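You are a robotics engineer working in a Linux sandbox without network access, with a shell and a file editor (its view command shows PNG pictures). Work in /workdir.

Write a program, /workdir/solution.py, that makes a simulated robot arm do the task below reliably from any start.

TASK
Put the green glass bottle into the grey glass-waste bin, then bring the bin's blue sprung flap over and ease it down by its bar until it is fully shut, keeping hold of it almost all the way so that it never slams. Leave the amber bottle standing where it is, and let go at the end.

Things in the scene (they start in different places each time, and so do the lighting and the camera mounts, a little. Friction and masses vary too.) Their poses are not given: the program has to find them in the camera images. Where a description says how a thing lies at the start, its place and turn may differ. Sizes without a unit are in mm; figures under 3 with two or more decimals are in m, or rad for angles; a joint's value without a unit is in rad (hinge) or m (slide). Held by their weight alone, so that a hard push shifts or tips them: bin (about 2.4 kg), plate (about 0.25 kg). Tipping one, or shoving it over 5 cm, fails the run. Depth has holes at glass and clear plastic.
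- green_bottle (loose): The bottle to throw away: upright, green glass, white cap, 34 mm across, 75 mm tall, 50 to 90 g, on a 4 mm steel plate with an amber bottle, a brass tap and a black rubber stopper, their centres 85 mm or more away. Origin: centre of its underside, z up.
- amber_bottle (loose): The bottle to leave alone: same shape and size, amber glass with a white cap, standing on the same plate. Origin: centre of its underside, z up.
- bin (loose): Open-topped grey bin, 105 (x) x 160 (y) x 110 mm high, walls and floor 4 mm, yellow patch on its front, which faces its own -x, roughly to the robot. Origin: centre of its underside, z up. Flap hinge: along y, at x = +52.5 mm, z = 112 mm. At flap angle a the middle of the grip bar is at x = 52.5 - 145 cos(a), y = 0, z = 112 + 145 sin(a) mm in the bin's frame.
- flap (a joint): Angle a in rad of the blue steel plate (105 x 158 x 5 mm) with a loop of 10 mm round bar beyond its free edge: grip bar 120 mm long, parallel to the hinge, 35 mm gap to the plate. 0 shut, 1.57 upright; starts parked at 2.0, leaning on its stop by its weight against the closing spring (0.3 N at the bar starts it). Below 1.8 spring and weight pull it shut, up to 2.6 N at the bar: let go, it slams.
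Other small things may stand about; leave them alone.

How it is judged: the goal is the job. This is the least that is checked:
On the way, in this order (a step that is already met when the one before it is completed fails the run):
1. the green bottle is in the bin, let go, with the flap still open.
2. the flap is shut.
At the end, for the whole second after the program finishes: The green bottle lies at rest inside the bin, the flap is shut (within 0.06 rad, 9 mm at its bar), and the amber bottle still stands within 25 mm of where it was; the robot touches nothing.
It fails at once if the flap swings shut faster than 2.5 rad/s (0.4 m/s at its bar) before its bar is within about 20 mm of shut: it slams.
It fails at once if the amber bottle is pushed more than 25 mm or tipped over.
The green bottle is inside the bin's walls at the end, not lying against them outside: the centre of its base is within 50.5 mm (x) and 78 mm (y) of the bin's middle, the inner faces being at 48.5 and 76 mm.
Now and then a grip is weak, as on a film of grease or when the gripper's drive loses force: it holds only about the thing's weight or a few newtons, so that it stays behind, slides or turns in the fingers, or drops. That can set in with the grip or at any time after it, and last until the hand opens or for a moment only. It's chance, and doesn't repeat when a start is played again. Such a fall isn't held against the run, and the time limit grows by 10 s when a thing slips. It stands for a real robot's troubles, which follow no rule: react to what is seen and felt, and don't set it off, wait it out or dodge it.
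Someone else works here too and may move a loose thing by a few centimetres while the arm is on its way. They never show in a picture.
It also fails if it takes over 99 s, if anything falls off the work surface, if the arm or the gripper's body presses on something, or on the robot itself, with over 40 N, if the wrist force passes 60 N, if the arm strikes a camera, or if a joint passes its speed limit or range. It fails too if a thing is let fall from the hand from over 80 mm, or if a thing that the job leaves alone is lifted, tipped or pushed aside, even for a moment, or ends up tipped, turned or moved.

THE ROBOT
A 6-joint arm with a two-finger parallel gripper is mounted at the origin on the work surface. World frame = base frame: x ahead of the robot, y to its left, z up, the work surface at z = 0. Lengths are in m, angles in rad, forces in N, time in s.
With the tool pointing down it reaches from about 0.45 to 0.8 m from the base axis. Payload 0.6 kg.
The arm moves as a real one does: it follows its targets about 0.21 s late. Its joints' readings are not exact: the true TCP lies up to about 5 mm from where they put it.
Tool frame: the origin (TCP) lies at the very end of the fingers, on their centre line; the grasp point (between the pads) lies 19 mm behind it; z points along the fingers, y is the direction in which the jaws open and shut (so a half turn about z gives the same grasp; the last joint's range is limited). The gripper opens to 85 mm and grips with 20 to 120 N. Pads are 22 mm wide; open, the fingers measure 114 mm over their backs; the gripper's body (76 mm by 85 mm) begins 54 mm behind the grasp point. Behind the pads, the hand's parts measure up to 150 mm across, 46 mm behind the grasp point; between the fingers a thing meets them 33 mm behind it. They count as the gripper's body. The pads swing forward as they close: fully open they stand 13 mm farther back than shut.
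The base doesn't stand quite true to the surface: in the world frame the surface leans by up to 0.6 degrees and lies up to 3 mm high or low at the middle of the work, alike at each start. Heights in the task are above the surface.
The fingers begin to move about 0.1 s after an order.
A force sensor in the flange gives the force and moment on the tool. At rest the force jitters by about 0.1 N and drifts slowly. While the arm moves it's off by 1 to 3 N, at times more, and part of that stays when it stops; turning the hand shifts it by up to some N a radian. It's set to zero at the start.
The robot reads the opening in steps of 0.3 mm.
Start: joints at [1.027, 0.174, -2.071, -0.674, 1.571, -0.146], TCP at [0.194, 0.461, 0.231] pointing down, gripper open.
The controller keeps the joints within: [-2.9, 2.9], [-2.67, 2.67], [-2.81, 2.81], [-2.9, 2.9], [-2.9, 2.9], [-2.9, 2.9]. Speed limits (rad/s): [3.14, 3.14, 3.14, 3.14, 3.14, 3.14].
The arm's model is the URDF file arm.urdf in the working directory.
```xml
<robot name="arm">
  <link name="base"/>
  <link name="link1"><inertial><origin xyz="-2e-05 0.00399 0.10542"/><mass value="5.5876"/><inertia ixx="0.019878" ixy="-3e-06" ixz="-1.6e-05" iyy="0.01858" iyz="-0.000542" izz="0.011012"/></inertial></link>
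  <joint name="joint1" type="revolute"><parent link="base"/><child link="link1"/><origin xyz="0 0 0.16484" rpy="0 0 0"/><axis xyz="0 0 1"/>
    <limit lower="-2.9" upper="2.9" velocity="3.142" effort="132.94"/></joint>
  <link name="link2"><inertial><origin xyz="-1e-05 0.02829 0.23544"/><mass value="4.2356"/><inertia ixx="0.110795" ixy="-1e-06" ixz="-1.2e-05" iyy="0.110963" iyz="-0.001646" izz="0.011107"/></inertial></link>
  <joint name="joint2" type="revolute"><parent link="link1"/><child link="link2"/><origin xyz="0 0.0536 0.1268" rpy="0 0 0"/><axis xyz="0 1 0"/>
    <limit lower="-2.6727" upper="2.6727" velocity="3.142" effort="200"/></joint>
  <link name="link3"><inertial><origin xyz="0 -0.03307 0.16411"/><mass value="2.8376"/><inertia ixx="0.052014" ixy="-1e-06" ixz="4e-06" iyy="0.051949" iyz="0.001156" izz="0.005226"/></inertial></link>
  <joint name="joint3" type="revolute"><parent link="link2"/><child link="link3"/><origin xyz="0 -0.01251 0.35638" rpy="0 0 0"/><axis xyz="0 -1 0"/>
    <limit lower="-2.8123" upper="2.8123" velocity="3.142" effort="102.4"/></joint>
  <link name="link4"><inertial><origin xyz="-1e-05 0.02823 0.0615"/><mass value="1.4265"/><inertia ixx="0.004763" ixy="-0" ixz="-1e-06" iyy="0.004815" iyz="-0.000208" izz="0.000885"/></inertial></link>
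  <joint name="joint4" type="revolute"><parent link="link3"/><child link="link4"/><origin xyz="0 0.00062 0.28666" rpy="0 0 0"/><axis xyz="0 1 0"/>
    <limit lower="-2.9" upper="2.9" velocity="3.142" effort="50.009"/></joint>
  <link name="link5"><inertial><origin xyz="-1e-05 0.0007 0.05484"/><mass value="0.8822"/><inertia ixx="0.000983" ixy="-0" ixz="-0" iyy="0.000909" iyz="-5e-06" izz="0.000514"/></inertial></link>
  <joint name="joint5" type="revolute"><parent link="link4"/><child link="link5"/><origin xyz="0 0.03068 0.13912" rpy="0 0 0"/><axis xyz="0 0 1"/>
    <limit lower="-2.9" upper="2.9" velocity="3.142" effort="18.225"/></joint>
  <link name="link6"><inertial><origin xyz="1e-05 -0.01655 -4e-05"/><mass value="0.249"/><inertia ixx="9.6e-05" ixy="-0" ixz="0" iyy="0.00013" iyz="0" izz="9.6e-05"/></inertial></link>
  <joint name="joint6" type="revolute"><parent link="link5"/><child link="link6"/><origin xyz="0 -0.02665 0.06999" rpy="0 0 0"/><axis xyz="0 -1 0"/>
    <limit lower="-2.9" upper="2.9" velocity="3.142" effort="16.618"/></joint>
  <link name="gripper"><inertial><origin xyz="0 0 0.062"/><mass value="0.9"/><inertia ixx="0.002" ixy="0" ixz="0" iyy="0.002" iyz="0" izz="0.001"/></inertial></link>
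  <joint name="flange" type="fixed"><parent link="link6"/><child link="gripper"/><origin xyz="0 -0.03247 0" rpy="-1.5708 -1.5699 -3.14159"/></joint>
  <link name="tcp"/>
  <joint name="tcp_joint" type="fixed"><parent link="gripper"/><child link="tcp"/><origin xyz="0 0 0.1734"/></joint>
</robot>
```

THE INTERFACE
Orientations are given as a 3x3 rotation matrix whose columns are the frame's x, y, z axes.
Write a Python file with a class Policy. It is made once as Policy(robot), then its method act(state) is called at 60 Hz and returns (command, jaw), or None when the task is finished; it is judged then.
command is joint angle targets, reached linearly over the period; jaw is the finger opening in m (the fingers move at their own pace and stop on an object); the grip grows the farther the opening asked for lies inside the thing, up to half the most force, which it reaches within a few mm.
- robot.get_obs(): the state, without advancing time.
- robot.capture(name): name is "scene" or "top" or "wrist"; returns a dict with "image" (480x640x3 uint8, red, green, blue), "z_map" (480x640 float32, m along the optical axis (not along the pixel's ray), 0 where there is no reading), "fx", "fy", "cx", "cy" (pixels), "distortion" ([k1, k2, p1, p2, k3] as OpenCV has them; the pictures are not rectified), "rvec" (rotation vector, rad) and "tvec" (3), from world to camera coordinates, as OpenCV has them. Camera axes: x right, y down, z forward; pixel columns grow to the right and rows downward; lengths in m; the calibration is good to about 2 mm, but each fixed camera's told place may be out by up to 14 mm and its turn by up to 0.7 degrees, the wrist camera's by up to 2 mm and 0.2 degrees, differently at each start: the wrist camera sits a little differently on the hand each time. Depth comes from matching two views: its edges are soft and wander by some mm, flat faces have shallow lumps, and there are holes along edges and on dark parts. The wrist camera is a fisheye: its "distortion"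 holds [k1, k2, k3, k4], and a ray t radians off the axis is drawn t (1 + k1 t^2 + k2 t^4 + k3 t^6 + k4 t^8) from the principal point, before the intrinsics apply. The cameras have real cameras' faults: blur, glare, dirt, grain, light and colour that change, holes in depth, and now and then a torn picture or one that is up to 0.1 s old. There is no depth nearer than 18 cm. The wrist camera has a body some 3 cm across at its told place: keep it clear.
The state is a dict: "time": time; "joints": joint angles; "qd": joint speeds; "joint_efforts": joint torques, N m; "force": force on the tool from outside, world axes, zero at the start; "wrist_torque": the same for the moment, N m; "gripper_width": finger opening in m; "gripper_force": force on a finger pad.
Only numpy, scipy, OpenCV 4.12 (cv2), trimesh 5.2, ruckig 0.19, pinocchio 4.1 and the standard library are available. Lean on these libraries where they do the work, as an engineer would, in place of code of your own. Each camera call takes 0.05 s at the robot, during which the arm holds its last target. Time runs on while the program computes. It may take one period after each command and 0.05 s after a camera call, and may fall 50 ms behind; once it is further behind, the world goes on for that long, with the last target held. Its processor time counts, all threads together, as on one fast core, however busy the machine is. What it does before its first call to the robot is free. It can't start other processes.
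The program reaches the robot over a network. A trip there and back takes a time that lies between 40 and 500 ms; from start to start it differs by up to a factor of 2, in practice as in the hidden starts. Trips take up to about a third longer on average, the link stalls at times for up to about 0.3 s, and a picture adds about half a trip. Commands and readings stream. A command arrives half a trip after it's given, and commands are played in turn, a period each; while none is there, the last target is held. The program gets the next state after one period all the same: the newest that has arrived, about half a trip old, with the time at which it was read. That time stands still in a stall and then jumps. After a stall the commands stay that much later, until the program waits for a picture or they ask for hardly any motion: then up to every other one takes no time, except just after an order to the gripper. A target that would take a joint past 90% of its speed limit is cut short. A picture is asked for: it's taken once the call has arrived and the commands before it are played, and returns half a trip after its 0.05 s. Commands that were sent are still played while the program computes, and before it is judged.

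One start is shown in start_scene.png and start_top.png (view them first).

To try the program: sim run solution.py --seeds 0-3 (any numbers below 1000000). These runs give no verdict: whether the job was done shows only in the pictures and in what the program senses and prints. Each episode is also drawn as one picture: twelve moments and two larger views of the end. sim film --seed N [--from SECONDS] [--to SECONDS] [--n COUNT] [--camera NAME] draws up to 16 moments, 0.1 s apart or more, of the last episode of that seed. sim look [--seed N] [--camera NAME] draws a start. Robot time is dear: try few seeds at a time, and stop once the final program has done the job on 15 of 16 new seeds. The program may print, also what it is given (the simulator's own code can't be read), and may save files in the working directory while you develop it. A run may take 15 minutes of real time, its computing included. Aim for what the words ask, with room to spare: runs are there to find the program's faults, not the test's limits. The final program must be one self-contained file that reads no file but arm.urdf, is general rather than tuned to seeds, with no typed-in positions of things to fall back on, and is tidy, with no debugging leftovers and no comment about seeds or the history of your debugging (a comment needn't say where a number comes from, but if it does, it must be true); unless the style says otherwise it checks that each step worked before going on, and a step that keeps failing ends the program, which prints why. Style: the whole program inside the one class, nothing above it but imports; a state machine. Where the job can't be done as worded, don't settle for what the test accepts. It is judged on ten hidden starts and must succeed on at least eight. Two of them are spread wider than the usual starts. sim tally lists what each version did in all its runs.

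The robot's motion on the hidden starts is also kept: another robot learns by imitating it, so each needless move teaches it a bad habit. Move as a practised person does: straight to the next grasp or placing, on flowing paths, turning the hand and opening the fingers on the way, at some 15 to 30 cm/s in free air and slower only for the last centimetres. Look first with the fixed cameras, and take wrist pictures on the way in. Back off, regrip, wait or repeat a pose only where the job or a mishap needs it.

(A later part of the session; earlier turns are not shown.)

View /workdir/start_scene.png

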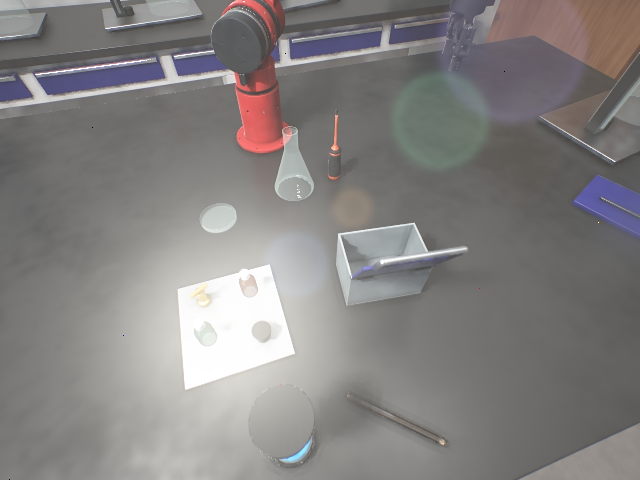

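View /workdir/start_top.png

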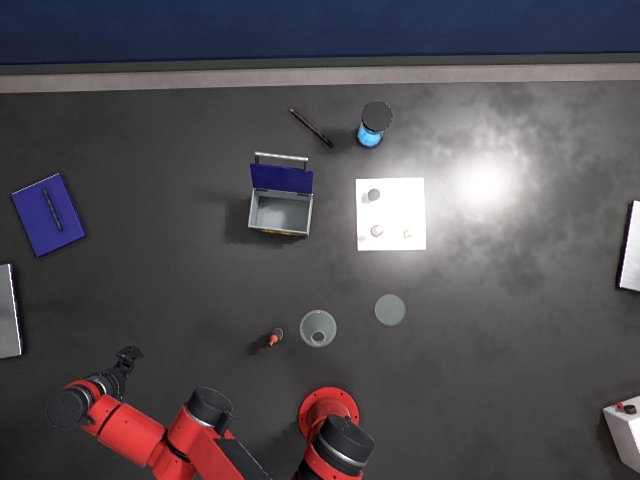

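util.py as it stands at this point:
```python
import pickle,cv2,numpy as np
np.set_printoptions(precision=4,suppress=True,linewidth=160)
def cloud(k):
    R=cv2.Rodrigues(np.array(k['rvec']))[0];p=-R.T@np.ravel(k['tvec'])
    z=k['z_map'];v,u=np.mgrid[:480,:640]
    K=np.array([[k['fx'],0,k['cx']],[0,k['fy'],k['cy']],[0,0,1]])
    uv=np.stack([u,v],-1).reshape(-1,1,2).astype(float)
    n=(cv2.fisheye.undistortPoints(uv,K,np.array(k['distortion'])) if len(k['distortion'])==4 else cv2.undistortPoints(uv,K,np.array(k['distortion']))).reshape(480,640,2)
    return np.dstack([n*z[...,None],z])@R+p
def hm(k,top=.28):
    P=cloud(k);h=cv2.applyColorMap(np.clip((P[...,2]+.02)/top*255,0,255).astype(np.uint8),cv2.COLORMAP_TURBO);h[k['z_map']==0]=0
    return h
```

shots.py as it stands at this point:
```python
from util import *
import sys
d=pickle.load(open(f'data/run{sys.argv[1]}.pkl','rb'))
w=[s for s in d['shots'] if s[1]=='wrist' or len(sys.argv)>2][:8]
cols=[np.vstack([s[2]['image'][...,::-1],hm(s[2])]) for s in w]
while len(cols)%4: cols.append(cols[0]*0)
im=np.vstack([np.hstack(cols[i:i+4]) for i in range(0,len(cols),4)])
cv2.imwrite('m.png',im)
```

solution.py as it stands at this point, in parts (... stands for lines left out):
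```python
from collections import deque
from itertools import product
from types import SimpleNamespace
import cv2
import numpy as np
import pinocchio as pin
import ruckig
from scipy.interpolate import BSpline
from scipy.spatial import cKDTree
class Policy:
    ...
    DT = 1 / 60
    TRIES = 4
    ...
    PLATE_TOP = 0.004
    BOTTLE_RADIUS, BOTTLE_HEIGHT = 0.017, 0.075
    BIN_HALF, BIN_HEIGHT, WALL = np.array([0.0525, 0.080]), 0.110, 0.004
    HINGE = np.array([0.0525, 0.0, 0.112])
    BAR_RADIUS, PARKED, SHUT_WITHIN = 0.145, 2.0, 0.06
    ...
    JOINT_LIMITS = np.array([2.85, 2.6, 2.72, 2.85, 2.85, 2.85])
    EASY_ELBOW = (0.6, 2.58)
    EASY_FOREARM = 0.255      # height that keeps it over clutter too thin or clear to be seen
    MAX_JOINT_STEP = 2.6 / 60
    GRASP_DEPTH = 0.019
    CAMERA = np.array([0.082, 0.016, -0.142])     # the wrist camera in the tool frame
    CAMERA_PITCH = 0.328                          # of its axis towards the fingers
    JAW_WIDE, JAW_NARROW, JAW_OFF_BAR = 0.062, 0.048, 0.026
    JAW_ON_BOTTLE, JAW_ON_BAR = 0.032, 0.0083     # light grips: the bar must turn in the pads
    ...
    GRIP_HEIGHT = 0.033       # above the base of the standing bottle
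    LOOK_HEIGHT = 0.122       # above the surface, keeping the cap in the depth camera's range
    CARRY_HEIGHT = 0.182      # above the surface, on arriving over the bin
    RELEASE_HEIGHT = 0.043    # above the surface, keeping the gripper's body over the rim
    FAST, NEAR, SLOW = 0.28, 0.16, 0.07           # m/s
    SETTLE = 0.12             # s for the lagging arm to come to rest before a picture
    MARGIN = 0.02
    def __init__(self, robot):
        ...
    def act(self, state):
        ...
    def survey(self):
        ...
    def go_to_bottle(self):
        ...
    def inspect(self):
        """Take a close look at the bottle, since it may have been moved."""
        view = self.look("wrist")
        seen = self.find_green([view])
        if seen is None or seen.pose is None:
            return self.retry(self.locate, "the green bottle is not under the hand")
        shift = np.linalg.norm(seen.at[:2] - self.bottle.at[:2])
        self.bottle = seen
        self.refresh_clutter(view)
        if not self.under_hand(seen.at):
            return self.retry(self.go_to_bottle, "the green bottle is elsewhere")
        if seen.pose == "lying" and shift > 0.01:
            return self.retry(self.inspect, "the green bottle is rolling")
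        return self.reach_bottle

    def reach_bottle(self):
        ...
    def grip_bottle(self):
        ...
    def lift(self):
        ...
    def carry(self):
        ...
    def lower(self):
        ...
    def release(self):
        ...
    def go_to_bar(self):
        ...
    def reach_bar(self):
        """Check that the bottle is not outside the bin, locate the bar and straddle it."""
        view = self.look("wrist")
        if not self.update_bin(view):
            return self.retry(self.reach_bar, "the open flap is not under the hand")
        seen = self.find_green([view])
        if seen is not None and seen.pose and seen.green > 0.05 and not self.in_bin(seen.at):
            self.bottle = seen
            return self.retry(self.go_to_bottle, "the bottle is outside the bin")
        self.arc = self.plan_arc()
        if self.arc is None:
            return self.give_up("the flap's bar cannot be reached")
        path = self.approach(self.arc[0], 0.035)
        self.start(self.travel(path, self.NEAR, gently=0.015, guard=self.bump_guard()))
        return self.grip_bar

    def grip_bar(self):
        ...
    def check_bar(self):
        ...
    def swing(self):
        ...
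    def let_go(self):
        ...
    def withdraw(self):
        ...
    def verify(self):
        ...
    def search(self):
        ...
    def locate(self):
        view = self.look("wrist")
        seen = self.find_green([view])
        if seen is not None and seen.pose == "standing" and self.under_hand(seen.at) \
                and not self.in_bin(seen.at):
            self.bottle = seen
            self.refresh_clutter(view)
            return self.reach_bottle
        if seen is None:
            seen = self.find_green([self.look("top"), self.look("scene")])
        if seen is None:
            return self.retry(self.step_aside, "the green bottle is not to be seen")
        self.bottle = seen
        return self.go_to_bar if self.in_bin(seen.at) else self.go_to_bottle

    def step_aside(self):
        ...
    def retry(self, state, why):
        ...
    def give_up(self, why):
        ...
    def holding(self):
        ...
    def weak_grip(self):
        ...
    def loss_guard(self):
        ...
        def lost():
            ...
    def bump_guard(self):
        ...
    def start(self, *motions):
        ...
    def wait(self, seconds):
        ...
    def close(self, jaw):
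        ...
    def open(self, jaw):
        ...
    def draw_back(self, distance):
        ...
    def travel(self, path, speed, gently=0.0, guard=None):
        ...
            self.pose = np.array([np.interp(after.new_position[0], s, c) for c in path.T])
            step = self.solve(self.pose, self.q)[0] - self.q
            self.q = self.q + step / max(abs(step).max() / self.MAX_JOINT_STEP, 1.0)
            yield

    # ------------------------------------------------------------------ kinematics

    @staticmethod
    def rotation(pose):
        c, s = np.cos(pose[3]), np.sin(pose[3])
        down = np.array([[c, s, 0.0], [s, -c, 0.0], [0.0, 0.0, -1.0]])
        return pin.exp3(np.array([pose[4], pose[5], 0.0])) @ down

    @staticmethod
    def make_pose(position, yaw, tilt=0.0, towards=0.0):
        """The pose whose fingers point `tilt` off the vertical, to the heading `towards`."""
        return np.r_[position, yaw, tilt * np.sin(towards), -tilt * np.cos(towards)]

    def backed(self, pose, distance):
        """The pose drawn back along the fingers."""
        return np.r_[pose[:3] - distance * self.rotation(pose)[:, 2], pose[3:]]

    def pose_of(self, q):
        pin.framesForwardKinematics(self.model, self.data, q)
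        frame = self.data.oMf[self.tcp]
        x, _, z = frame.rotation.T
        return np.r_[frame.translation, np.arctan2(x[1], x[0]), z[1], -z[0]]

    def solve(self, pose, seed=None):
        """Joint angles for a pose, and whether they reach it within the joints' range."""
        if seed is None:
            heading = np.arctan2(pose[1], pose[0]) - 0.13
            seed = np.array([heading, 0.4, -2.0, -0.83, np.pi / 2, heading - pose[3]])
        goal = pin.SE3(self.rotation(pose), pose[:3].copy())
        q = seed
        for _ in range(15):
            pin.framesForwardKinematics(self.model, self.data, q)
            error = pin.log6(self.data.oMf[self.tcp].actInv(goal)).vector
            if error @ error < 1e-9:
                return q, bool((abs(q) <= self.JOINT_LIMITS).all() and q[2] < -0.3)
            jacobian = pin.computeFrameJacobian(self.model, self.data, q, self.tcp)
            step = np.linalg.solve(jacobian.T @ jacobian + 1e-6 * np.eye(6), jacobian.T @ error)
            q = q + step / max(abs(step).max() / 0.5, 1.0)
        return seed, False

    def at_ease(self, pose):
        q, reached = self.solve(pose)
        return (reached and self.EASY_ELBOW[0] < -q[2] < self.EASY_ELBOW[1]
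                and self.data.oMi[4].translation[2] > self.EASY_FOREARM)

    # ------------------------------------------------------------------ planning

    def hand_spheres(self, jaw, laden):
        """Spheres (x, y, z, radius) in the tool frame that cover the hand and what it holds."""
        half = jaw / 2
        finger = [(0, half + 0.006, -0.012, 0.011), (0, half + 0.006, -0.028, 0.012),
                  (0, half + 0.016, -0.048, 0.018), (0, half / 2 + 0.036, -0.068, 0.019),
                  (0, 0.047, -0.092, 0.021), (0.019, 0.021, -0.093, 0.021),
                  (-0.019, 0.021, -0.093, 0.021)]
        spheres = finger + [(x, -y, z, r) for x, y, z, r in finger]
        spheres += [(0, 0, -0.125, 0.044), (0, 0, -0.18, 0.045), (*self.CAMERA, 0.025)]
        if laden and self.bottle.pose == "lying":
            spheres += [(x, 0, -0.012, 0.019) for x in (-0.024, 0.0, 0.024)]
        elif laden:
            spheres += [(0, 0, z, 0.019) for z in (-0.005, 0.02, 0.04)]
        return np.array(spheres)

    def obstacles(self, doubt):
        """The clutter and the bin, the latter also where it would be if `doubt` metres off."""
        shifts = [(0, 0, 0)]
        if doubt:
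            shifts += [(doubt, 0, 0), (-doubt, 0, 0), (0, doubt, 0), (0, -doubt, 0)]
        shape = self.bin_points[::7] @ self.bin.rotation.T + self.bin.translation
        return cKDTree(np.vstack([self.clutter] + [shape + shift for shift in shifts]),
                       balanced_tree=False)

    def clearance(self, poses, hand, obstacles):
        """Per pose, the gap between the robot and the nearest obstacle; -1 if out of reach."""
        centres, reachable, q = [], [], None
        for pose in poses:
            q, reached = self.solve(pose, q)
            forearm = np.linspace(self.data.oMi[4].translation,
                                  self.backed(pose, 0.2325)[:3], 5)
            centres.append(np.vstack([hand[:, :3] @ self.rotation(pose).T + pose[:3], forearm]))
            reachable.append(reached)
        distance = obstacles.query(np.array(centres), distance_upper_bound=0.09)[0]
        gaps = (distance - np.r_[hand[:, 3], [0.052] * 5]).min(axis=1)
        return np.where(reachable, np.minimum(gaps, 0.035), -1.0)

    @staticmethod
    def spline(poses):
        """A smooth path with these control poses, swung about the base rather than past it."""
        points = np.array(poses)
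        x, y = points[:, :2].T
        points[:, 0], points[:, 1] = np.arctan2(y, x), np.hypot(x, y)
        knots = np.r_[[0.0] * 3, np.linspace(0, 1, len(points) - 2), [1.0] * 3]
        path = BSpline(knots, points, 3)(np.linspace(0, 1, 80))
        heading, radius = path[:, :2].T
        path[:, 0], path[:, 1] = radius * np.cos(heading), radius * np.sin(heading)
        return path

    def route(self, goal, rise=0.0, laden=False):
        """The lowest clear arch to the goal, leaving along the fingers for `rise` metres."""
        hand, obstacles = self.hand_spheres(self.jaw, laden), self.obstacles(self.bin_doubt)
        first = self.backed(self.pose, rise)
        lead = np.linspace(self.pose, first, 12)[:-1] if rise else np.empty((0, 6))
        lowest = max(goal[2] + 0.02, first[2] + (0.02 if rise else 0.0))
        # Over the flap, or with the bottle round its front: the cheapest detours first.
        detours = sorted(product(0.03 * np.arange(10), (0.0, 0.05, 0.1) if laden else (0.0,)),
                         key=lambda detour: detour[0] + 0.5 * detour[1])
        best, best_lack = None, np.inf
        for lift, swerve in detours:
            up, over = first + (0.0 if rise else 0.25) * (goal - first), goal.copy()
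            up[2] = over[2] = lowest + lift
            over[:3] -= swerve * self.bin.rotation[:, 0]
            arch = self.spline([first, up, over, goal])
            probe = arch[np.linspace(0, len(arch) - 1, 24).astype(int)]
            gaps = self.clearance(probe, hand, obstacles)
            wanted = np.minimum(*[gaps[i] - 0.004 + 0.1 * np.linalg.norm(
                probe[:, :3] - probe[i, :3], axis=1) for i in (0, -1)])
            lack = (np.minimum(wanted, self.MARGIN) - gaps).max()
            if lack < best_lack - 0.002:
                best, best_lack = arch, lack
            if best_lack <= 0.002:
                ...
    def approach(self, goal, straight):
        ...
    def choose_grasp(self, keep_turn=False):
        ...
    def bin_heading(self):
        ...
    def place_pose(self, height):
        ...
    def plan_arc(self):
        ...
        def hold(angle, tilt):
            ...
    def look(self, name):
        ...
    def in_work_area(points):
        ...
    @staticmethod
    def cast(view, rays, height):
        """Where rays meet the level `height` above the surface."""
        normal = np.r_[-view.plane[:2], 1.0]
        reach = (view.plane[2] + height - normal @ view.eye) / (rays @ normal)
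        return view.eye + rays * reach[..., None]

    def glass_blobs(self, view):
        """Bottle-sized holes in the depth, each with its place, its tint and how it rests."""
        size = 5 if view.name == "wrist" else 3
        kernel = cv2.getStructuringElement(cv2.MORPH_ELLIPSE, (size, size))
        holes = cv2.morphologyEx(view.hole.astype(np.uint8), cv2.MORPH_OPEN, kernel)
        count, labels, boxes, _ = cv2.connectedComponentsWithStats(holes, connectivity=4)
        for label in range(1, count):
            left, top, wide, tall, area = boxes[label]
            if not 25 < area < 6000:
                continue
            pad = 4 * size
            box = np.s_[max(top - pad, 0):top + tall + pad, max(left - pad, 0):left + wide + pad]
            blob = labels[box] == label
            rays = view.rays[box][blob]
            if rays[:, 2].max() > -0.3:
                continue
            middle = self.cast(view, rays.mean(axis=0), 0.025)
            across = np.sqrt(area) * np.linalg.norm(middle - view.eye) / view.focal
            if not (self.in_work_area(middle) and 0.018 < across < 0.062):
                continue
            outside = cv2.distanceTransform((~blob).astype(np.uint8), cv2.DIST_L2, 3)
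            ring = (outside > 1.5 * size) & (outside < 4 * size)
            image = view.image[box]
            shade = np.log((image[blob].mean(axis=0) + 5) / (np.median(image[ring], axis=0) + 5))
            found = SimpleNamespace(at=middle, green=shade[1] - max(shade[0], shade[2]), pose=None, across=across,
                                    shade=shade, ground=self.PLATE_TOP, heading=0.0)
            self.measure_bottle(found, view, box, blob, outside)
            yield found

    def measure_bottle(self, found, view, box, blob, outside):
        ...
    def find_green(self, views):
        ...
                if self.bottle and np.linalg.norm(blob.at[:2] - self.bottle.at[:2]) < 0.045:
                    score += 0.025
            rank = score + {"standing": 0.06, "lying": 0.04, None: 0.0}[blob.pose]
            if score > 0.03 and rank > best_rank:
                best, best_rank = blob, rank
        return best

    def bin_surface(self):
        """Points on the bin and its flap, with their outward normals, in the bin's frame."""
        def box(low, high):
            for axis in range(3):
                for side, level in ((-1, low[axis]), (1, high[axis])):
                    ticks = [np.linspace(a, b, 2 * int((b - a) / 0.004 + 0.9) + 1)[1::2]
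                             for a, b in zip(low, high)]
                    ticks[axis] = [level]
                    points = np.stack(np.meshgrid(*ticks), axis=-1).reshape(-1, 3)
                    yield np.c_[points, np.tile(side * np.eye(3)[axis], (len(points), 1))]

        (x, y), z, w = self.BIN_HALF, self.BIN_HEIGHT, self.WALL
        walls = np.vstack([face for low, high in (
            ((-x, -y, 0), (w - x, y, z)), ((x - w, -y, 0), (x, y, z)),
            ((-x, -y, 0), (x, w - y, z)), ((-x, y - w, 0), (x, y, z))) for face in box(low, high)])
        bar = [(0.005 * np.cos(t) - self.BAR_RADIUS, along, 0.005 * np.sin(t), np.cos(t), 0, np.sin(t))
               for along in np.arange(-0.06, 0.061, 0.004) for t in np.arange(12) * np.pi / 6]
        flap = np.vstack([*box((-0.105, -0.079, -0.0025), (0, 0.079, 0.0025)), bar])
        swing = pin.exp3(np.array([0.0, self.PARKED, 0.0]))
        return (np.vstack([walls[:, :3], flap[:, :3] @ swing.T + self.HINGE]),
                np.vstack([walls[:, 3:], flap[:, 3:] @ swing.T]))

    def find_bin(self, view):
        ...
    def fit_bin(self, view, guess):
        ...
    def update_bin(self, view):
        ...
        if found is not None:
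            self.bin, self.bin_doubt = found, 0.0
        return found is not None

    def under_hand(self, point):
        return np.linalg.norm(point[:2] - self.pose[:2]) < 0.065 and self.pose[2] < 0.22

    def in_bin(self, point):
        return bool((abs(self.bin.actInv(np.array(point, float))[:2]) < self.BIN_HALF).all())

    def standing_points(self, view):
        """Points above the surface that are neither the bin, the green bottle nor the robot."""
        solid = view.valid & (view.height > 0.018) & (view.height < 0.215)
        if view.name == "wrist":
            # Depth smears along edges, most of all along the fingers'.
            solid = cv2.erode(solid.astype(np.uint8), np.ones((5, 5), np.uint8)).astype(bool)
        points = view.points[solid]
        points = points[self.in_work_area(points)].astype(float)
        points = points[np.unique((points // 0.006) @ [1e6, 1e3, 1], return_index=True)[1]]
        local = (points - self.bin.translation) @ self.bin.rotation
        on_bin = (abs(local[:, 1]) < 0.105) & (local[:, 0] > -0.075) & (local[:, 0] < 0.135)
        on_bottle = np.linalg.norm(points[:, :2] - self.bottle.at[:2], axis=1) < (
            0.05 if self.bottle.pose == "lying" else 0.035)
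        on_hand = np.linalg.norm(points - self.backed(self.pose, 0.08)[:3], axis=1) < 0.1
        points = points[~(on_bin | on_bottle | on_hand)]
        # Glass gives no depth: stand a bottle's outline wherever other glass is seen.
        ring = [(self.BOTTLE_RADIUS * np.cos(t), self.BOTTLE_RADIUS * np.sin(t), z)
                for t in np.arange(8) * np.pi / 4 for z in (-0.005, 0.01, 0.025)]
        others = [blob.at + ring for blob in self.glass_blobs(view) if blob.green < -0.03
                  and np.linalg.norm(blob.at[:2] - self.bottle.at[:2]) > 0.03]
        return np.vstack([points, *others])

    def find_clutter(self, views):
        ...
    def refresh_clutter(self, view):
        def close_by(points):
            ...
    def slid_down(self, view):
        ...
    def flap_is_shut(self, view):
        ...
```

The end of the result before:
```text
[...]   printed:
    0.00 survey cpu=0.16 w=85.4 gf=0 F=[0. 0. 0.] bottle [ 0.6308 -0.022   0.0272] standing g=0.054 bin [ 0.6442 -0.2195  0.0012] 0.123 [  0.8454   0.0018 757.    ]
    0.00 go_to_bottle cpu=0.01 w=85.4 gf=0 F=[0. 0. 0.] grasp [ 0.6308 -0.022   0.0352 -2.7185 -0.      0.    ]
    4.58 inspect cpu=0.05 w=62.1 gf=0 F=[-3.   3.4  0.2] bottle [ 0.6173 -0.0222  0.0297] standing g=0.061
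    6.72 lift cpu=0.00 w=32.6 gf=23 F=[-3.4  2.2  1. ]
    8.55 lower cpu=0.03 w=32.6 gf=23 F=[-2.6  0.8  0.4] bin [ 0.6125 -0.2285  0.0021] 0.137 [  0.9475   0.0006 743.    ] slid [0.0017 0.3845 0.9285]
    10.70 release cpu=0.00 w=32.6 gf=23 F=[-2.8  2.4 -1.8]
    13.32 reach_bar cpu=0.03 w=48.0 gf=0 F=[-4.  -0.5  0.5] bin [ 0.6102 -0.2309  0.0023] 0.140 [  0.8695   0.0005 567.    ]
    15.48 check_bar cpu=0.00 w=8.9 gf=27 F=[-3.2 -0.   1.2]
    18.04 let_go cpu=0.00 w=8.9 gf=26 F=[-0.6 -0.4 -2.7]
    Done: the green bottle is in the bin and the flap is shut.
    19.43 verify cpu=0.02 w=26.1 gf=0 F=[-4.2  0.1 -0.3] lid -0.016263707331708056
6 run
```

```bash
cd /workdir; python - <<'E'
from util import *
from solution import Policy
p=Policy(None)
for sd,T in ((2,11.1),(3,3.7),(8,8.9),(9,6.4)):
    d=pickle.load(open(f'data/run{sd}.pkl','rb'));L=d['log'];b=d['shots'][2][5][:3,3]
    print('seed',sd,T,b)
    last=-1
    for l in L:
        t=l[1]['time']
        if T-.75<t<T+.7 and t>last+.09:
            x=p.pose_of(np.array(l[1]['joints']))[:3];last=t
            print('  ',l[0],round(t,2),x,np.linalg.norm(x-b).round(3))
d=pickle.load(open('data/run6.pkl','rb'))
class R:
    def capture(s,n): return s.k
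r=R();p=Policy(r)
for c,n,k,o,pose,b in d['shots'][:2]:
    r.k=k;v=p.look(n);p.pose=pose
    print(c,n)
    for b in p.glass_blobs(v): print('   ',b.at,round(b.across,3),round(b.green,3),b.pose,getattr(b,'level',''),getattr(b,'n',''))
E
python shots.py 6 a
```

View /workdir/m.png

```text
seed 2 11.1 [0.4227 0.0517 0.0012]
   carry 10.36 [ 0.4544 -0.0243  0.3291] 0.338
   carry 10.46 [ 0.4474 -0.005   0.3171] 0.322
   carry 10.56 [0.4405 0.0121 0.301 ] 0.303
   carry 10.66 [0.4345 0.0262 0.2818] 0.282
   lower 11.47 [0.4213 0.0512 0.1842] 0.183
   lower 11.57 [0.4213 0.0513 0.1839] 0.183
   lower 11.67 [0.4213 0.0513 0.1836] 0.182
   lower 11.76 [0.4213 0.0513 0.1834] 0.182
seed 3 3.7 [ 0.5684 -0.1172  0.0013]
   go_to_bottle 2.97 [0.4159 0.2691 0.2068] 0.463
   go_to_bottle 3.07 [0.429  0.2527 0.2029] 0.444
   go_to_bottle 3.16 [0.4405 0.2373 0.1987] 0.425
   go_to_bottle 3.25 [0.4498 0.2233 0.1939] 0.409
   go_to_bottle 3.34 [0.4594 0.2088 0.1885] 0.391
   go_to_bottle 3.44 [0.4695 0.1921 0.1804] 0.371
   go_to_bottle 3.54 [0.4788 0.1756 0.1697] 0.35
   pick 4.07 [0.4935 0.1456 0.1237] 0.299
   pick 4.17 [0.4936 0.1456 0.123 ] 0.299
   pick 4.28 [0.4936 0.1455 0.1227] 0.299
   pick 4.38 [0.4935 0.1454 0.1224] 0.299
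seed 8 8.9 [ 0.5474  0.1712 -0.0012]
   carry 8.18 [0.5435 0.0268 0.1843] 0.235
   carry 8.28 [0.5418 0.0507 0.1866] 0.223
   carry 8.39 [0.539  0.0808 0.1884] 0.21
   carry 8.49 [0.5366 0.1046 0.1896] 0.202
   carry 8.59 [0.5349 0.1257 0.1894] 0.196
   carry 8.69 [0.5342 0.1437 0.1878] 0.191
   lower 9.09 [0.5446 0.1706 0.1809] 0.182
   lower 9.19 [0.5452 0.1713 0.1809] 0.182
   lower 9.28 [0.5454 0.1716 0.1809] 0.182
   lower 9.38 [0.5455 0.1718 0.1809] 0.182
   lower 9.47 [0.5456 0.172  0.1809] 0.182
   lower 9.57 [0.5457 0.1729 0.1805] 0.182
seed 9 6.4 [ 0.6442 -0.2195  0.0012]
   reach_bottle 5.67 [ 0.6215 -0.0222  0.1056] 0.224
   reach_bottle 5.78 [ 0.6194 -0.0223  0.0931] 0.219
   reach_bottle 5.87 [ 0.6183 -0.0223  0.0799] 0.214
   reach_bottle 5.97 [ 0.6172 -0.0222  0.0665] 0.21
   grip_bottle 6.07 [ 0.6171 -0.0222  0.0579] 0.207
   grip_bottle 6.16 [ 0.6178 -0.0223  0.0531] 0.206
   grip_bottle 6.25 [ 0.6177 -0.0223  0.0478] 0.204
   grip_bottle 6.35 [ 0.6169 -0.0222  0.0419] 0.203
   grip_bottle 6.44 [ 0.617  -0.0222  0.0395] 0.203
   grip_bottle 6.54 [ 0.617  -0.0222  0.0385] 0.203
   grip_bottle 6.64 [ 0.6172 -0.0223  0.0382] 0.202
   carry 6.74 [ 0.6176 -0.0221  0.0384] 0.203
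   carry 6.83 [ 0.6176 -0.0222  0.0384] 0.203
   carry 6.93 [ 0.6177 -0.0222  0.0384] 0.202
   carry 7.03 [ 0.6178 -0.0222  0.0384] 0.202
survey top
    [ 0.8622 -0.2078  0.0254] 0.02 -0.041 None  
    [ 0.8027 -0.1437  0.025 ] 0.055 -0.098 None  
    [0.5755 0.1789 0.0222] 0.036 0.02 None  
    [0.5622 0.0841 0.0236] 0.042 0.027 None  
    [0.5491 0.1342 0.023 ] 0.027 -0.004 None  
    [ 0.5054 -0.2121  0.0317] 0.029 -0.196 standing 0.07473466 20
    [0.396  0.0502 0.027 ] 0.018 0.017 standing 0.06781209 6
    [ 0.3757 -0.192   0.0317] 0.031 -0.007 standing 0.07533848 15
    [0.1904 0.5244 0.0204] 0.028 0.026 None  
survey scene
    [0.3673 0.3104 0.0243] 0.034 -0.003 None  
    [0.423  0.2998 0.0242] 0.027 -0.051 None  
    [0.3945 0.1323 0.0242] 0.037 0.002 standing 0.07762476 43
    [ 0.4006 -0.065   0.0257] 0.023 -0.016 None  
    [ 0.3919 -0.1329  0.0259] 0.03 -0.024 None  
    [ 0.3903 -0.191   0.0283] 0.047 0.003 standing 0.07395524 32
    [ 0.4951 -0.1513  0.0214] 0.046 -0.0 lying  
    [ 0.5186 -0.2095  0.0294] 0.039 -0.13 standing 0.07404674 54
    [ 0.7826 -0.186   0.025 ] 0.053 -0.006 None  
    [ 0.7561 -0.4054  0.026 ] 0.023 -0.013 None
```

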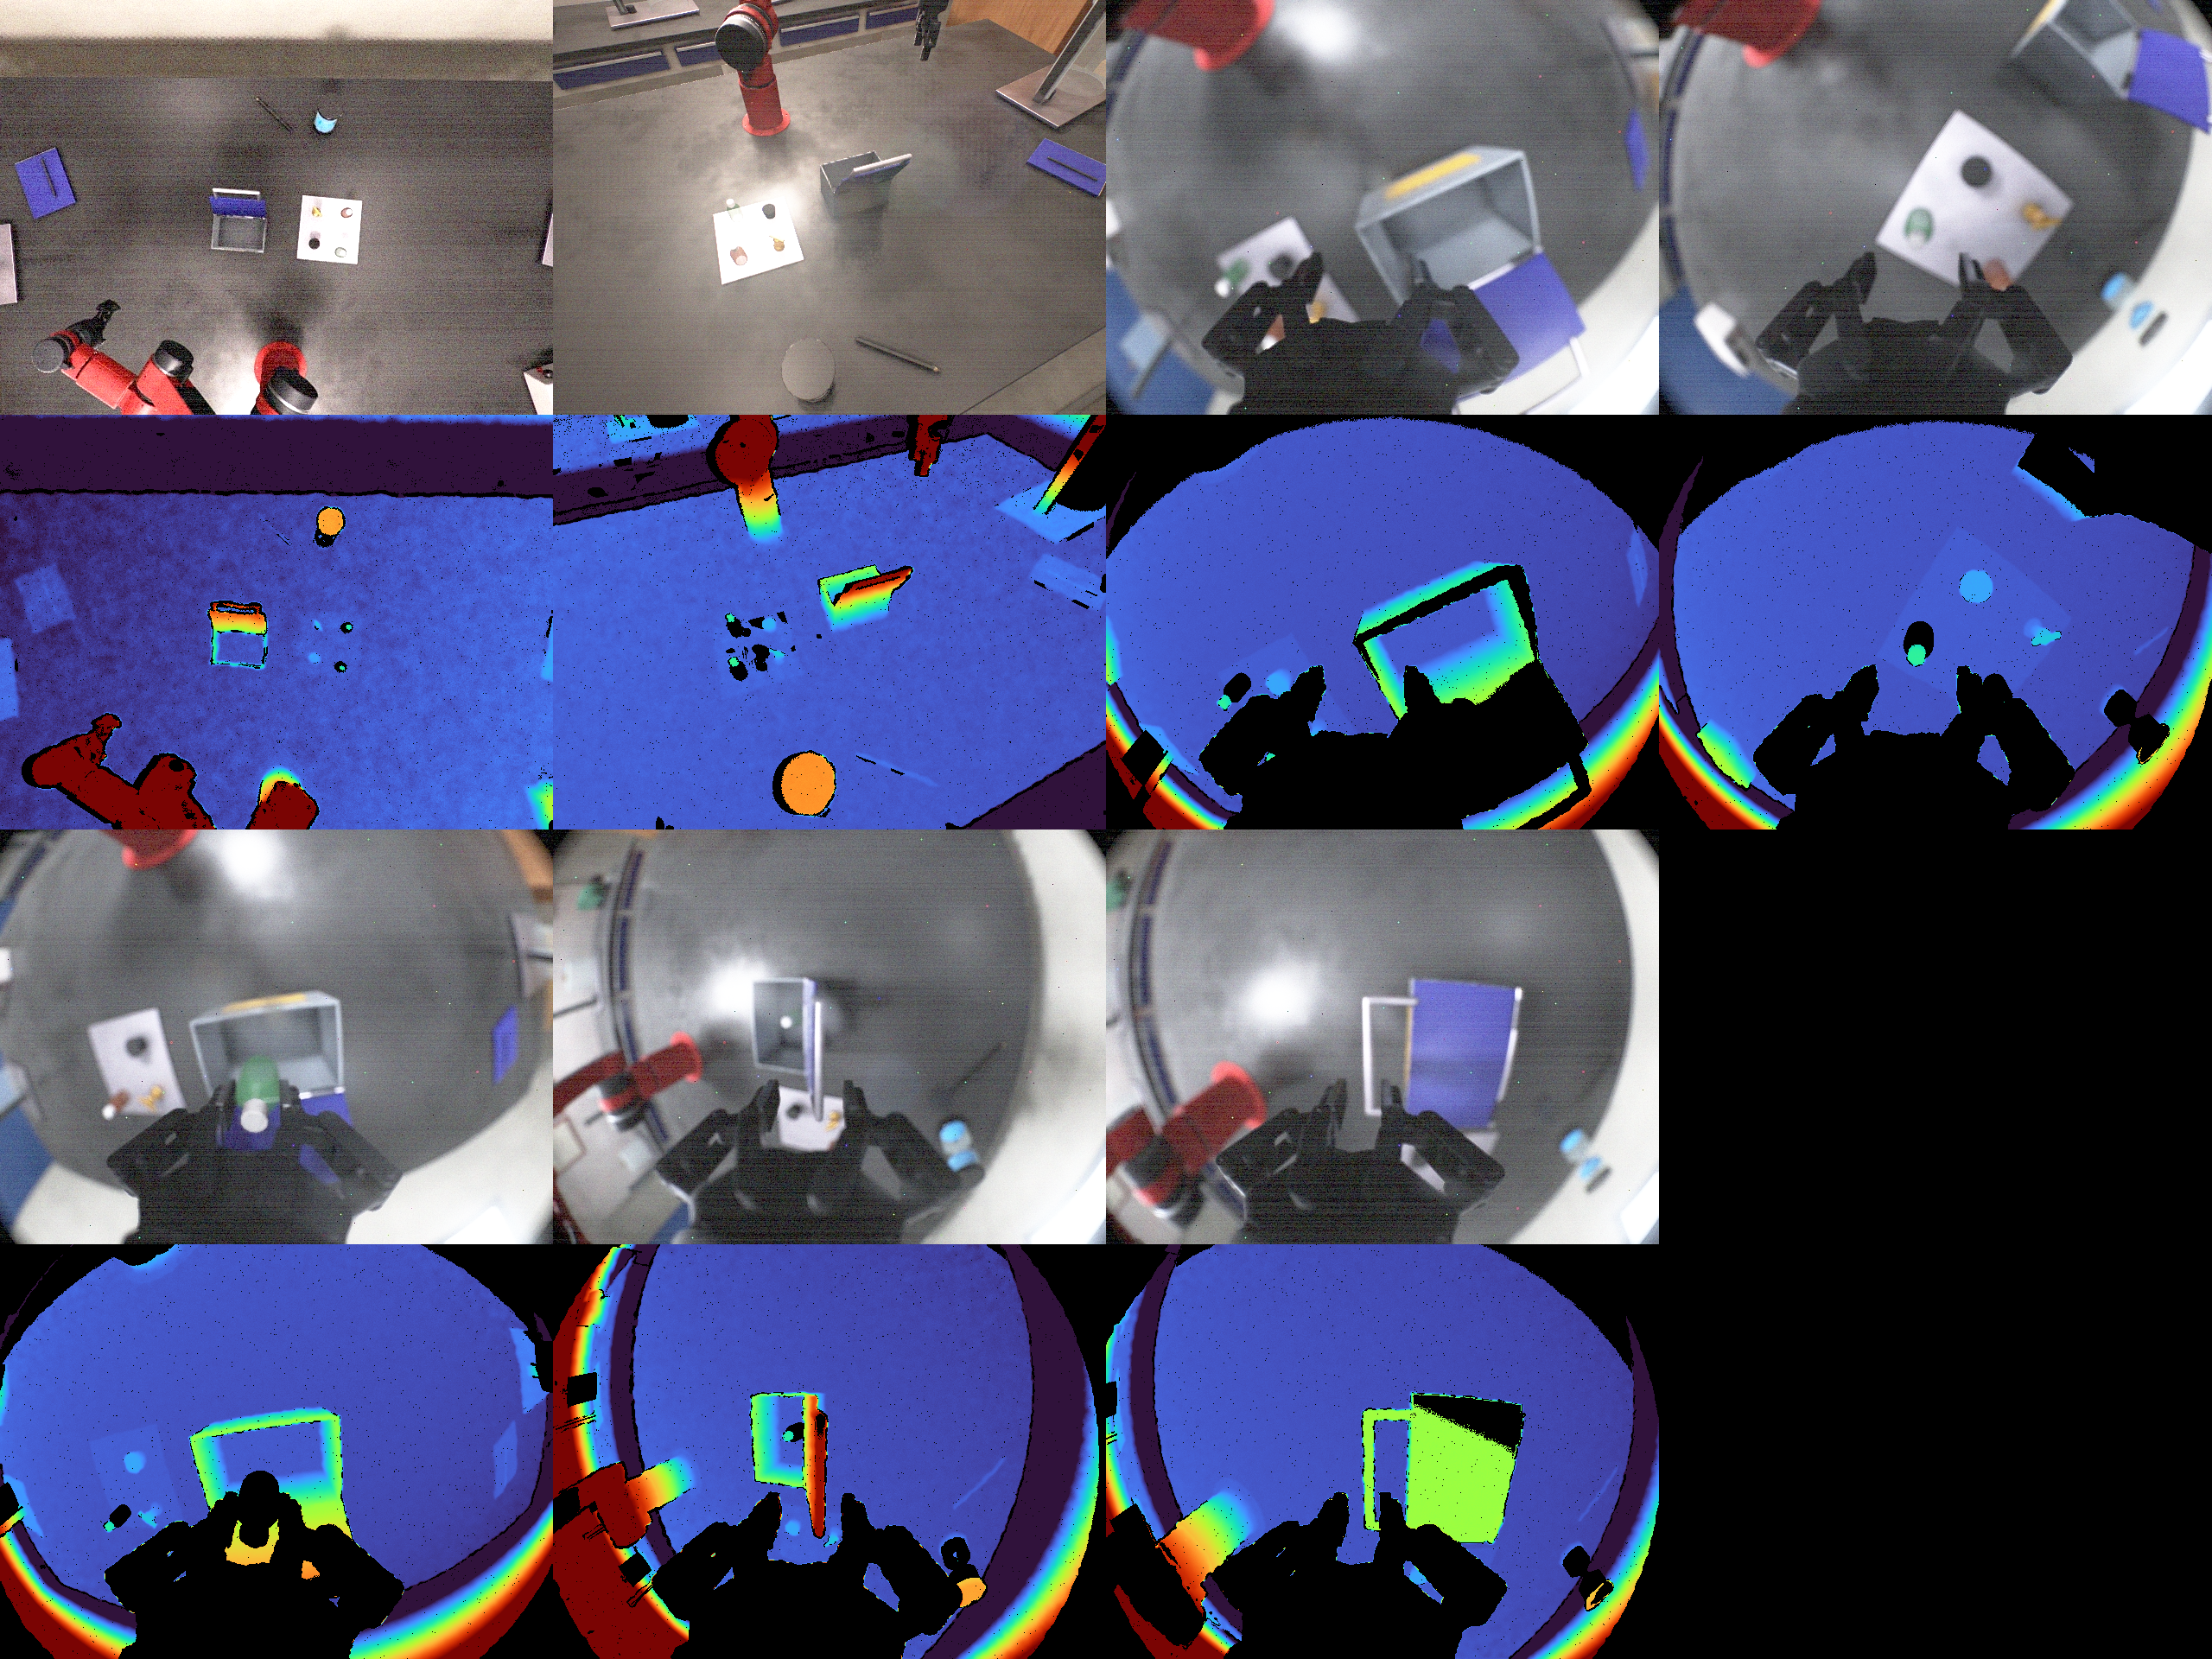

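```bash
cd /workdir; python - <<'E'
s=open('solution.py').read()
def rep(a,b):
    global s
    assert s.count(a)==1,(s.count(a),a)
    s=s.replace(a,b)
i=s.index("    def glass_blobs");j=s.index("    def bin_surface")
s=s[:i]+'''    @staticmethod
    def patches(mask, least, pad):
        """The mask's connected parts, each as a padded window and its own mask within that."""
        _, labels, boxes, _ = cv2.connectedComponentsWithStats(mask.astype(np.uint8), connectivity=4)
        for label in np.flatnonzero((boxes[1:, 4] >= least) & (boxes[1:, 4] < 6000)) + 1:
            left, top, wide, tall, _ = boxes[label]
            box = np.s_[max(top - pad, 0):top + tall + pad, max(left - pad, 0):left + wide + pad]
            yield box, labels[box] == label

    @staticmethod
    def greenness(image, glass, around):
        """Above zero for green glass and below for amber, against what lies around it."""
        red, green, blue = np.log((image[glass].mean(axis=0) + 5)
                                  / (np.median(image[around], axis=0) + 5))
        return green - max(red, blue)

    def standing_bottles(self, view):
        """Each is a small cap on its own at the right height, over a body that gives no depth."""
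        near = view.name == "wrist"
        level = view.valid & (abs(view.height - self.PLATE_TOP - self.BOTTLE_HEIGHT) < 0.014)
        for box, cap in self.patches(level, 20 if near else 5, 55 if near else 22):
            spots = view.points[box][cap]
            middle = spots.mean(axis=0)
            if not self.in_work_area(middle) or np.ptp(spots[:, :2], axis=0).max() > 0.032:
                continue
            rays, height, valid = view.rays[box], view.height[box], view.valid[box]
            if rays[cap, 2].max() > -0.3:
                continue
            top = np.percentile(height[cap], 65)
            axis = self.cast(view, rays[cap & (height > top - 0.004)], top).mean(axis=0)
            cap_gap, *gaps = (np.linalg.norm(self.cast(view, rays, z)[..., :2] - axis[:2], axis=2)
                              for z in (top - 0.005, 0.012, 0.025, 0.04))
            gap = np.min(gaps, axis=0)
            body = (gap < 0.014) & (cap_gap > 0.011)
            around = (gap > 0.022) & (gap < 0.04) & (cap_gap > 0.018)
            taller = valid & (height > top + 0.012) & (
                np.linalg.norm(view.points[box][..., :2] - axis[:2], axis=2) < 0.025)
            if body.sum() < 8 or valid[body].mean() > 0.4 or not around.any() or taller.sum() > 3:
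                continue
            floor = around & valid & (height < 0.009)
            base = np.median(height[floor]) if floor.sum() > 20 else self.PLATE_TOP
            ground = axis[2] - top + base
            yield SimpleNamespace(pose="standing", at=np.r_[axis[:2], ground + 0.025], ground=ground,
                                  green=self.greenness(view.image[box], body, around), top=top - base)

    def fallen_bottles(self, view):
        """Bottle-sized holes in the depth; a close view also tells which way such a one lies."""
        size = 5 if view.name == "wrist" else 3
        kernel = cv2.getStructuringElement(cv2.MORPH_ELLIPSE, (size, size))
        holes = cv2.morphologyEx(view.hole.astype(np.uint8), cv2.MORPH_OPEN, kernel)
        for box, body in self.patches(holes, 40, 6 * size):
            rays, height, valid = view.rays[box][body], view.height[box], view.valid[box]
            if rays[:, 2].max() > -0.3:
                continue
            gap = cv2.distanceTransform((~body).astype(np.uint8), cv2.DIST_L2, 3)
            around = valid & (gap > 1.5 * size) & (gap < 4 * size)
            floor = around & (height < 0.009)
            base = np.median(height[floor]) if floor.sum() > 20 else self.PLATE_TOP
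            outline = self.cast(view, rays, base + self.BOTTLE_RADIUS)
            middle = outline.mean(axis=0)
            spread, axes = np.linalg.eigh(np.cov(outline[:, :2].T))
            width, length = 3.7 * np.sqrt(abs(spread))
            if not (self.in_work_area(middle) and around.any()
                    and 0.02 < width < 0.055 and 0.035 < length < 0.1):
                continue
            axis = axes[:, 1]
            offset = view.points[box][..., :2] - middle[:2]
            along, aside = offset @ axis, offset @ [-axis[1], axis[0]]
            cap = valid & (height > base + 0.012) & (height < base + 0.032)
            cap &= (abs(aside) < 0.01) & (abs(along) > 0.025) & (abs(along) < 0.05)
            if cap.sum() > 10:
                middle[:2] += 0.007 * np.sign(np.median(along[cap])) * axis
            yield SimpleNamespace(pose="lying", at=middle, ground=middle[2] - self.BOTTLE_RADIUS,
                                  green=self.greenness(view.image[box], body, around),
                                  heading=np.arctan2(axis[1], axis[0]), size=(width, length))

    def find_green(self, views):
        """The greenest bottle, all the views taken together, or None.

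        Glare can bleach it. It then still counts if it stands where the green one stood or,
        at the first look, if another bottle is clearly the amber one.
        """
        def close(a, b, distance):
            return np.linalg.norm(a.at[:2] - b.at[:2]) < distance

        standing = [bottle for view in views for bottle in self.standing_bottles(view)]
        first_look = self.bottle is None
        if first_look:
            standing = [bottle for bottle in standing if not self.in_bin(bottle.at, 0.01)]
        scored = []
        for bottle in standing:
            score = np.mean([other.green for other in standing if close(bottle, other, 0.035)])
            if first_look:
                known = any(other.green < -0.05 and not close(bottle, other, 0.05)
                            for other in standing)
            else:
                known = close(bottle, self.bottle, 0.045)
            scored.append((score + 0.045 * known, bottle))
        if not first_look:
            scored += [(bottle.green - 0.02, bottle) for view in views
                       for bottle in self.fallen_bottles(view)
                       if not any(close(bottle, other, 0.035) for other in standing)]
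        score, best = max(scored, key=lambda pair: pair[0], default=(0.0, None))
        return best if score > 0.025 else None

'''+s[j:]
rep("if seen is None or seen.pose is None:","if seen is None:")
rep("seen.pose and seen.green > 0.05","seen.green > 0.08")
rep("""    def in_bin(self, point):
        return bool((abs(self.bin.actInv(np.array(point, float))[:2]) < self.BIN_HALF).all())""",
"""    def in_bin(self, point, margin=0.0):
        return (abs(self.bin.actInv(np.array(point, float))[:2]) < self.BIN_HALF + margin).all()""")
rep("""        others = [blob.at + ring for blob in self.glass_blobs(view) if blob.green < -0.03
                  and np.linalg.norm(blob.at[:2] - self.bottle.at[:2]) > 0.03]""","""        others = [other.at + ring for other in self.standing_bottles(view)
                  if np.linalg.norm(other.at[:2] - self.bottle.at[:2]) > 0.03]""")
rep("stand a bottle's outline wherever other glass is seen.","add the other bottle's body.")
open('solution.py','w').write(s)
E
cat > det.py <<'E'
from util import *
from solution import Policy
import sys,time,pinocchio as pin
class R:
    def capture(s,n): return s.k
for sd in sys.argv[1:]:
  d=pickle.load(open(f'data/run{sd}.pkl','rb'));r=R();p=Policy(r);print('seed',sd)
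  for c,n,k,o,pose,b in d['shots']:
    r.k=k;v=p.look(n);p.pose=pose
    if c in('lower','verify'):continue
    t=time.process_time();S=list(p.standing_bottles(v));t=time.process_time()-t
    print(' ',c,n,'%.0fms'%(t*1e3),' '.join(f'[{b.at[0]:.3f} {b.at[1]:.3f} g{b.green:.3f} h{b.top*1e3:.0f}]' for b in S),'| lying',' '.join(f'[{b.at[0]:.3f} {b.at[1]:.3f} g{b.green:.3f}]' for b in p.fallen_bottles(v) if b.green>.02 and all(np.linalg.norm(b.at-x.at)>.035 for x in S)))
E
python det.py 0 1 2 3 4 5 6 7 8 9
python - <<'E'
from util import *
from solution import Policy
p=Policy(None)
for sd in (5,6,1):
    L=pickle.load(open(f'data/run{sd}.pkl','rb'))['log']
    i=[k for k,l in enumerate(L) if l[0]=='withdraw'][0]
    print(sd)
    for l in L[i-54:i+12:3]: print('  ',round(l[1]['time'],2),p.pose_of(np.array(l[1]['joints']))[:3],np.round(l[1]['force'],1),round(l[1]['gripper_force']))
E
```

```text
seed 0
  survey top 12ms [0.550 -0.105 g0.112 h74] [0.524 -0.046 g-0.118 h74] | lying 
  survey scene 7ms [0.514 -0.050 g-0.149 h73] [0.542 -0.114 g0.137 h73] | lying 
  inspect wrist 16ms [0.518 -0.044 g-0.136 h75] [0.544 -0.105 g0.120 h75] | lying 
  reach_bar wrist 15ms [0.573 0.179 g0.132 h73] [0.518 -0.044 g-0.187 h71] | lying 
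seed 1
  survey top 7ms [0.490 0.251 g0.072 h70] [0.380 0.265 g-0.043 h74] | lying 
  survey scene 5ms [0.397 0.244 g-0.091 h69] [0.506 0.233 g0.094 h72] | lying 
  inspect wrist 13ms [0.387 0.255 g-0.094 h75] [0.496 0.240 g0.172 h75] | lying 
  reach_bar wrist 8ms [0.433 -0.043 g0.193 h75] | lying 
seed 2
  survey top 10ms [0.510 -0.189 g-0.298 h73] [0.476 -0.290 g0.106 h71] | lying 
  survey scene 7ms [0.460 -0.289 g0.105 h74] [0.498 -0.187 g-0.275 h72] | lying 
  inspect wrist 8ms [0.465 -0.293 g0.074 h75] | lying 
  reach_bar wrist 10ms [0.442 0.041 g0.108 h74] | lying 
seed 3
  survey top 7ms [0.522 0.235 g-0.113 h77] [0.492 0.147 g0.024 h76] | lying 
  survey scene 9ms [0.522 0.245 g-0.267 h72] [0.494 0.159 g0.168 h71] | lying 
  pick wrist 12ms [0.489 0.160 g0.069 h75] | lying 
  reach_bar wrist 7ms [0.553 -0.078 g0.177 h75] | lying 
seed 4
  survey top 10ms [0.535 -0.221 g0.134 h76] [0.432 -0.165 g-0.187 h77] | lying 
  survey scene 12ms [0.434 -0.170 g-0.027 h74] [0.444 -0.168 g-0.019 h70] [0.543 -0.225 g0.043 h74] | lying 
  inspect wrist 12ms [0.451 -0.163 g-0.047 h67] [0.545 -0.220 g0.166 h74] | lying 
  reach_bar wrist 10ms [0.504 0.094 g0.166 h74] [0.443 -0.164 g-0.161 h72] | lying 
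seed 5
  survey top 7ms [0.617 0.051 g0.071 h70] [0.580 0.117 g-0.109 h72] | lying 
  survey scene 8ms [0.583 0.112 g-0.111 h73] [0.622 0.045 g0.032 h73] | lying 
  inspect wrist 11ms [0.615 0.053 g0.125 h75] | lying 
  reach_bar wrist 12ms [0.594 -0.270 g0.173 h74] [0.580 0.119 g-0.058 h72] | lying 
seed 6
  survey top 9ms [0.505 -0.212 g-0.242 h74] [0.376 -0.192 g-0.003 h75] | lying [0.576 0.180 g0.031] [0.566 0.091 g0.028] [0.189 0.528 g0.026]
  survey scene 6ms [0.390 -0.191 g0.004 h72] [0.519 -0.210 g-0.134 h74] | lying 
  inspect wrist 4ms  | lying [0.381 -0.199 g0.121]
  inspect wrist 9ms [0.381 -0.186 g0.075 h74] | lying 
  reach_bar wrist 8ms [0.443 0.134 g0.051 h73] | lying 
seed 7
  survey top 6ms [0.535 0.181 g0.094 h73] [0.508 0.121 g-0.151 h72] | lying 
  survey scene 5ms [0.507 0.132 g-0.103 h70] [0.535 0.186 g0.076 h72] | lying 
  inspect wrist 12ms [0.508 0.129 g-0.164 h75] [0.535 0.185 g0.097 h74] | lying 
  reach_bar wrist 7ms [0.549 -0.117 g0.217 h74] | lying 
seed 8
  survey top 8ms [0.618 -0.232 g-0.165 h72] [0.528 -0.189 g0.085 h74] | lying 
  survey scene 6ms [0.540 -0.188 g0.031 h74] [0.632 -0.231 g-0.033 h74] | lying 
  inspect wrist 7ms [0.528 -0.179 g0.091 h74] | lying 
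  reach_bar wrist 7ms [0.557 0.193 g0.132 h73] | lying 
seed 9
  survey top 7ms [0.695 0.113 g-0.143 h73] [0.631 -0.022 g0.088 h73] | lying 
  survey scene 9ms [0.613 -0.025 g0.028 h75] [0.677 0.112 g-0.098 h73] | lying 
  inspect wrist 8ms [0.617 -0.022 g0.077 h75] | lying 
  reach_bar wrist 7ms [0.609 -0.228 g0.054 h75] | lying 
5
   18.64 [ 0.5182 -0.2668  0.1501] [ 1.  -3.6  0. ] 26
   18.69 [ 0.5165 -0.2666  0.1454] [ 4.7 -5.2 -2.4] 26
   18.73 [ 0.5156 -0.2665  0.1427] [ 3.4 -5.5 -1.5] 26
   18.77 [ 0.5144 -0.2664  0.1389] [ 4.6 -5.6 -1.6] 26
   18.82 [ 0.5134 -0.2663  0.1353] [ 3.7 -4.8 -1.1] 26
   18.87 [ 0.5127 -0.2662  0.1324] [ 2.2 -3.4  0.3] 26
   18.92 [ 0.5119 -0.2662  0.1289] [ 2.6 -4.5 -0.7] 26
   18.97 [ 0.5113 -0.2661  0.1255] [ 2.7 -4.1 -0.8] 26
   19.04 [ 0.5103 -0.2661  0.1202] [ 3.3 -5.  -1.9] 26
   19.09 [ 0.5099 -0.266   0.1168] [ 3.  -4.8 -2. ] 26
   19.13 [ 0.5096 -0.2661  0.114 ] [ 1.2 -2.9  0.8] 26
   19.18 [ 0.5093 -0.266   0.1105] [ 1.4 -2.8 -0. ] 26
   19.23 [ 0.5091 -0.266   0.1075] [ 3.4 -4.7 -0.9] 26
   19.29 [ 0.5089 -0.266   0.1048] [ 4.2 -6.  -1.4] 26
   19.34 [ 0.5088 -0.2659  0.1031] [ 4.9 -6.  -1.5] 26
   19.39 [ 0.5087 -0.2658  0.102 ] [ 5.  -6.  -0.6] 26
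   19.43 [ 0.5087 -0.2656  0.1015] [ 5.  -6.3 -0. ] 26
   19.48 [ 0.5082 -0.2654  0.1006] [ 2.1 -4.2  1. ] 0
   19.52 [ 0.5071 -0.2644  0.0988] [ 1.3 -4.  -1. ] 0
   19.59 [ 0.5068 -0.2642  0.0983] [ 1.4 -3.4  0.6] 0
   19.64 [ 0.5072 -0.2644  0.0986] [ 1.8 -3.4  0.7] 0
   19.68 [ 0.5072 -0.2644  0.0986] [ 1.7 -3.1  0.6] 0
6
   20.15 [0.3584 0.1385 0.1588] [-7.   1.1  3.3] 28
   20.15 [0.3584 0.1385 0.1588] [-7.   1.1  3.3] 28
   20.37 [0.3503 0.1389 0.1384] [-6.2  1.2  0.4] 29
   20.42 [0.3492 0.139  0.1346] [-5.8  1.3  1.2] 29
   20.47 [0.3482 0.139  0.1311] [-5.2  1.3  0.5] 29
   20.52 [0.3475 0.139  0.1283] [-5.8  1.5  0.5] 29
   20.57 [0.3471 0.139  0.1265] [-5.1  0.6  1.5] 29
   20.62 [0.3468 0.1391 0.1249] [-8.3  0.7  1.5] 29
   20.62 [0.3468 0.139  0.1246] [-7.9  1.   1.5] 29
   20.62 [0.3468 0.139  0.1246] [-7.9  1.   1.5] 29
   20.67 [0.3466 0.1389 0.1229] [-7.2  0.8  1. ] 29
   20.72 [0.3464 0.1388 0.1204] [-7.6  0.2  1.6] 29
   20.77 [0.346  0.1388 0.1175] [-7.2  0.3  1.7] 29
   20.9 [0.3448 0.1388 0.109 ] [-7.4  0.9  0.6] 29
   20.98 [0.3445 0.1388 0.1053] [-7.2  1.5  0.1] 29
   21.02 [0.3444 0.1388 0.1037] [-6.9  0.8 -0.4] 29
   21.07 [0.3443 0.1388 0.1027] [-6.5  0.6 -0.7] 29
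   21.11 [0.3444 0.1386 0.1023] [-2.7 -0.5 -0.8] 0
   21.16 [0.3467 0.1385 0.1032] [-0.8  0.1  0.8] 0
   21.21 [0.3471 0.1388 0.1032] [-1.5  0.7  0.3] 0
   21.26 [0.3462 0.1385 0.1024] [-1.4  0.9 -0. ] 0
   21.31 [0.3459 0.1385 0.102 ] [-0.8  0.4  0.6] 0
1
   17.16 [ 0.3504 -0.0617  0.1498] [-4.   4.1  0.4] 28
   17.21 [ 0.3484 -0.0621  0.1448] [-4.7  4.1 -1.3] 28
   17.26 [ 0.3469 -0.0625  0.1404] [-4.3  2.7 -0.5] 28
   17.31 [ 0.3457 -0.0628  0.1364] [-3.4  3.5 -1.9] 28
   17.31 [ 0.3457 -0.0628  0.1364] [-3.4  3.5 -1.9] 28
   17.33 [ 0.3452 -0.063   0.1346] [-4.3  3.2 -1.5] 28
   17.38 [ 0.3442 -0.0632  0.131 ] [-4.7  3.7 -1.1] 28
   17.49 [ 0.3425 -0.0636  0.1235] [-4.6  3.5 -0.3] 27
   17.52 [ 0.3422 -0.0637  0.1218] [-4.3  4.  -0.1] 27
   17.58 [ 0.3414 -0.0639  0.1172] [-5.2  4.1  0.1] 27
   17.66 [ 0.3408 -0.0641  0.1119] [-6.1  4.1 -0.2] 27
   17.68 [ 0.3405 -0.0641  0.1102] [-5.6  3.9 -0.6] 28
   17.72 [ 0.3403 -0.0642  0.108 ] [-5.   5.1 -0.1] 28
   17.77 [ 0.3401 -0.0642  0.1051] [-5.5  4.2  0. ] 27
   17.84 [ 0.34   -0.0643  0.1022] [-4.3  4.6  0. ] 27
   17.88 [ 0.3399 -0.0643  0.1011] [-3.4  4.1 -0.5] 27
   17.93 [ 0.3399 -0.0643  0.1002] [-4.4  4.5 -0.3] 27
   17.97 [ 0.3398 -0.0644  0.0997] [-4.3  4.2  0.5] 0
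   18.02 [ 0.3397 -0.0643  0.0992] [-4.8  4.1  0.7] 0
   18.09 [ 0.3396 -0.0643  0.0988] [-4.2  3.7  0.8] 0
   18.14 [ 0.3396 -0.0643  0.0985] [-4.3  3.6  0.7] 0
   18.2 [ 0.3395 -0.0642  0.0983] [-4.2  3.7  1.1] 0
```

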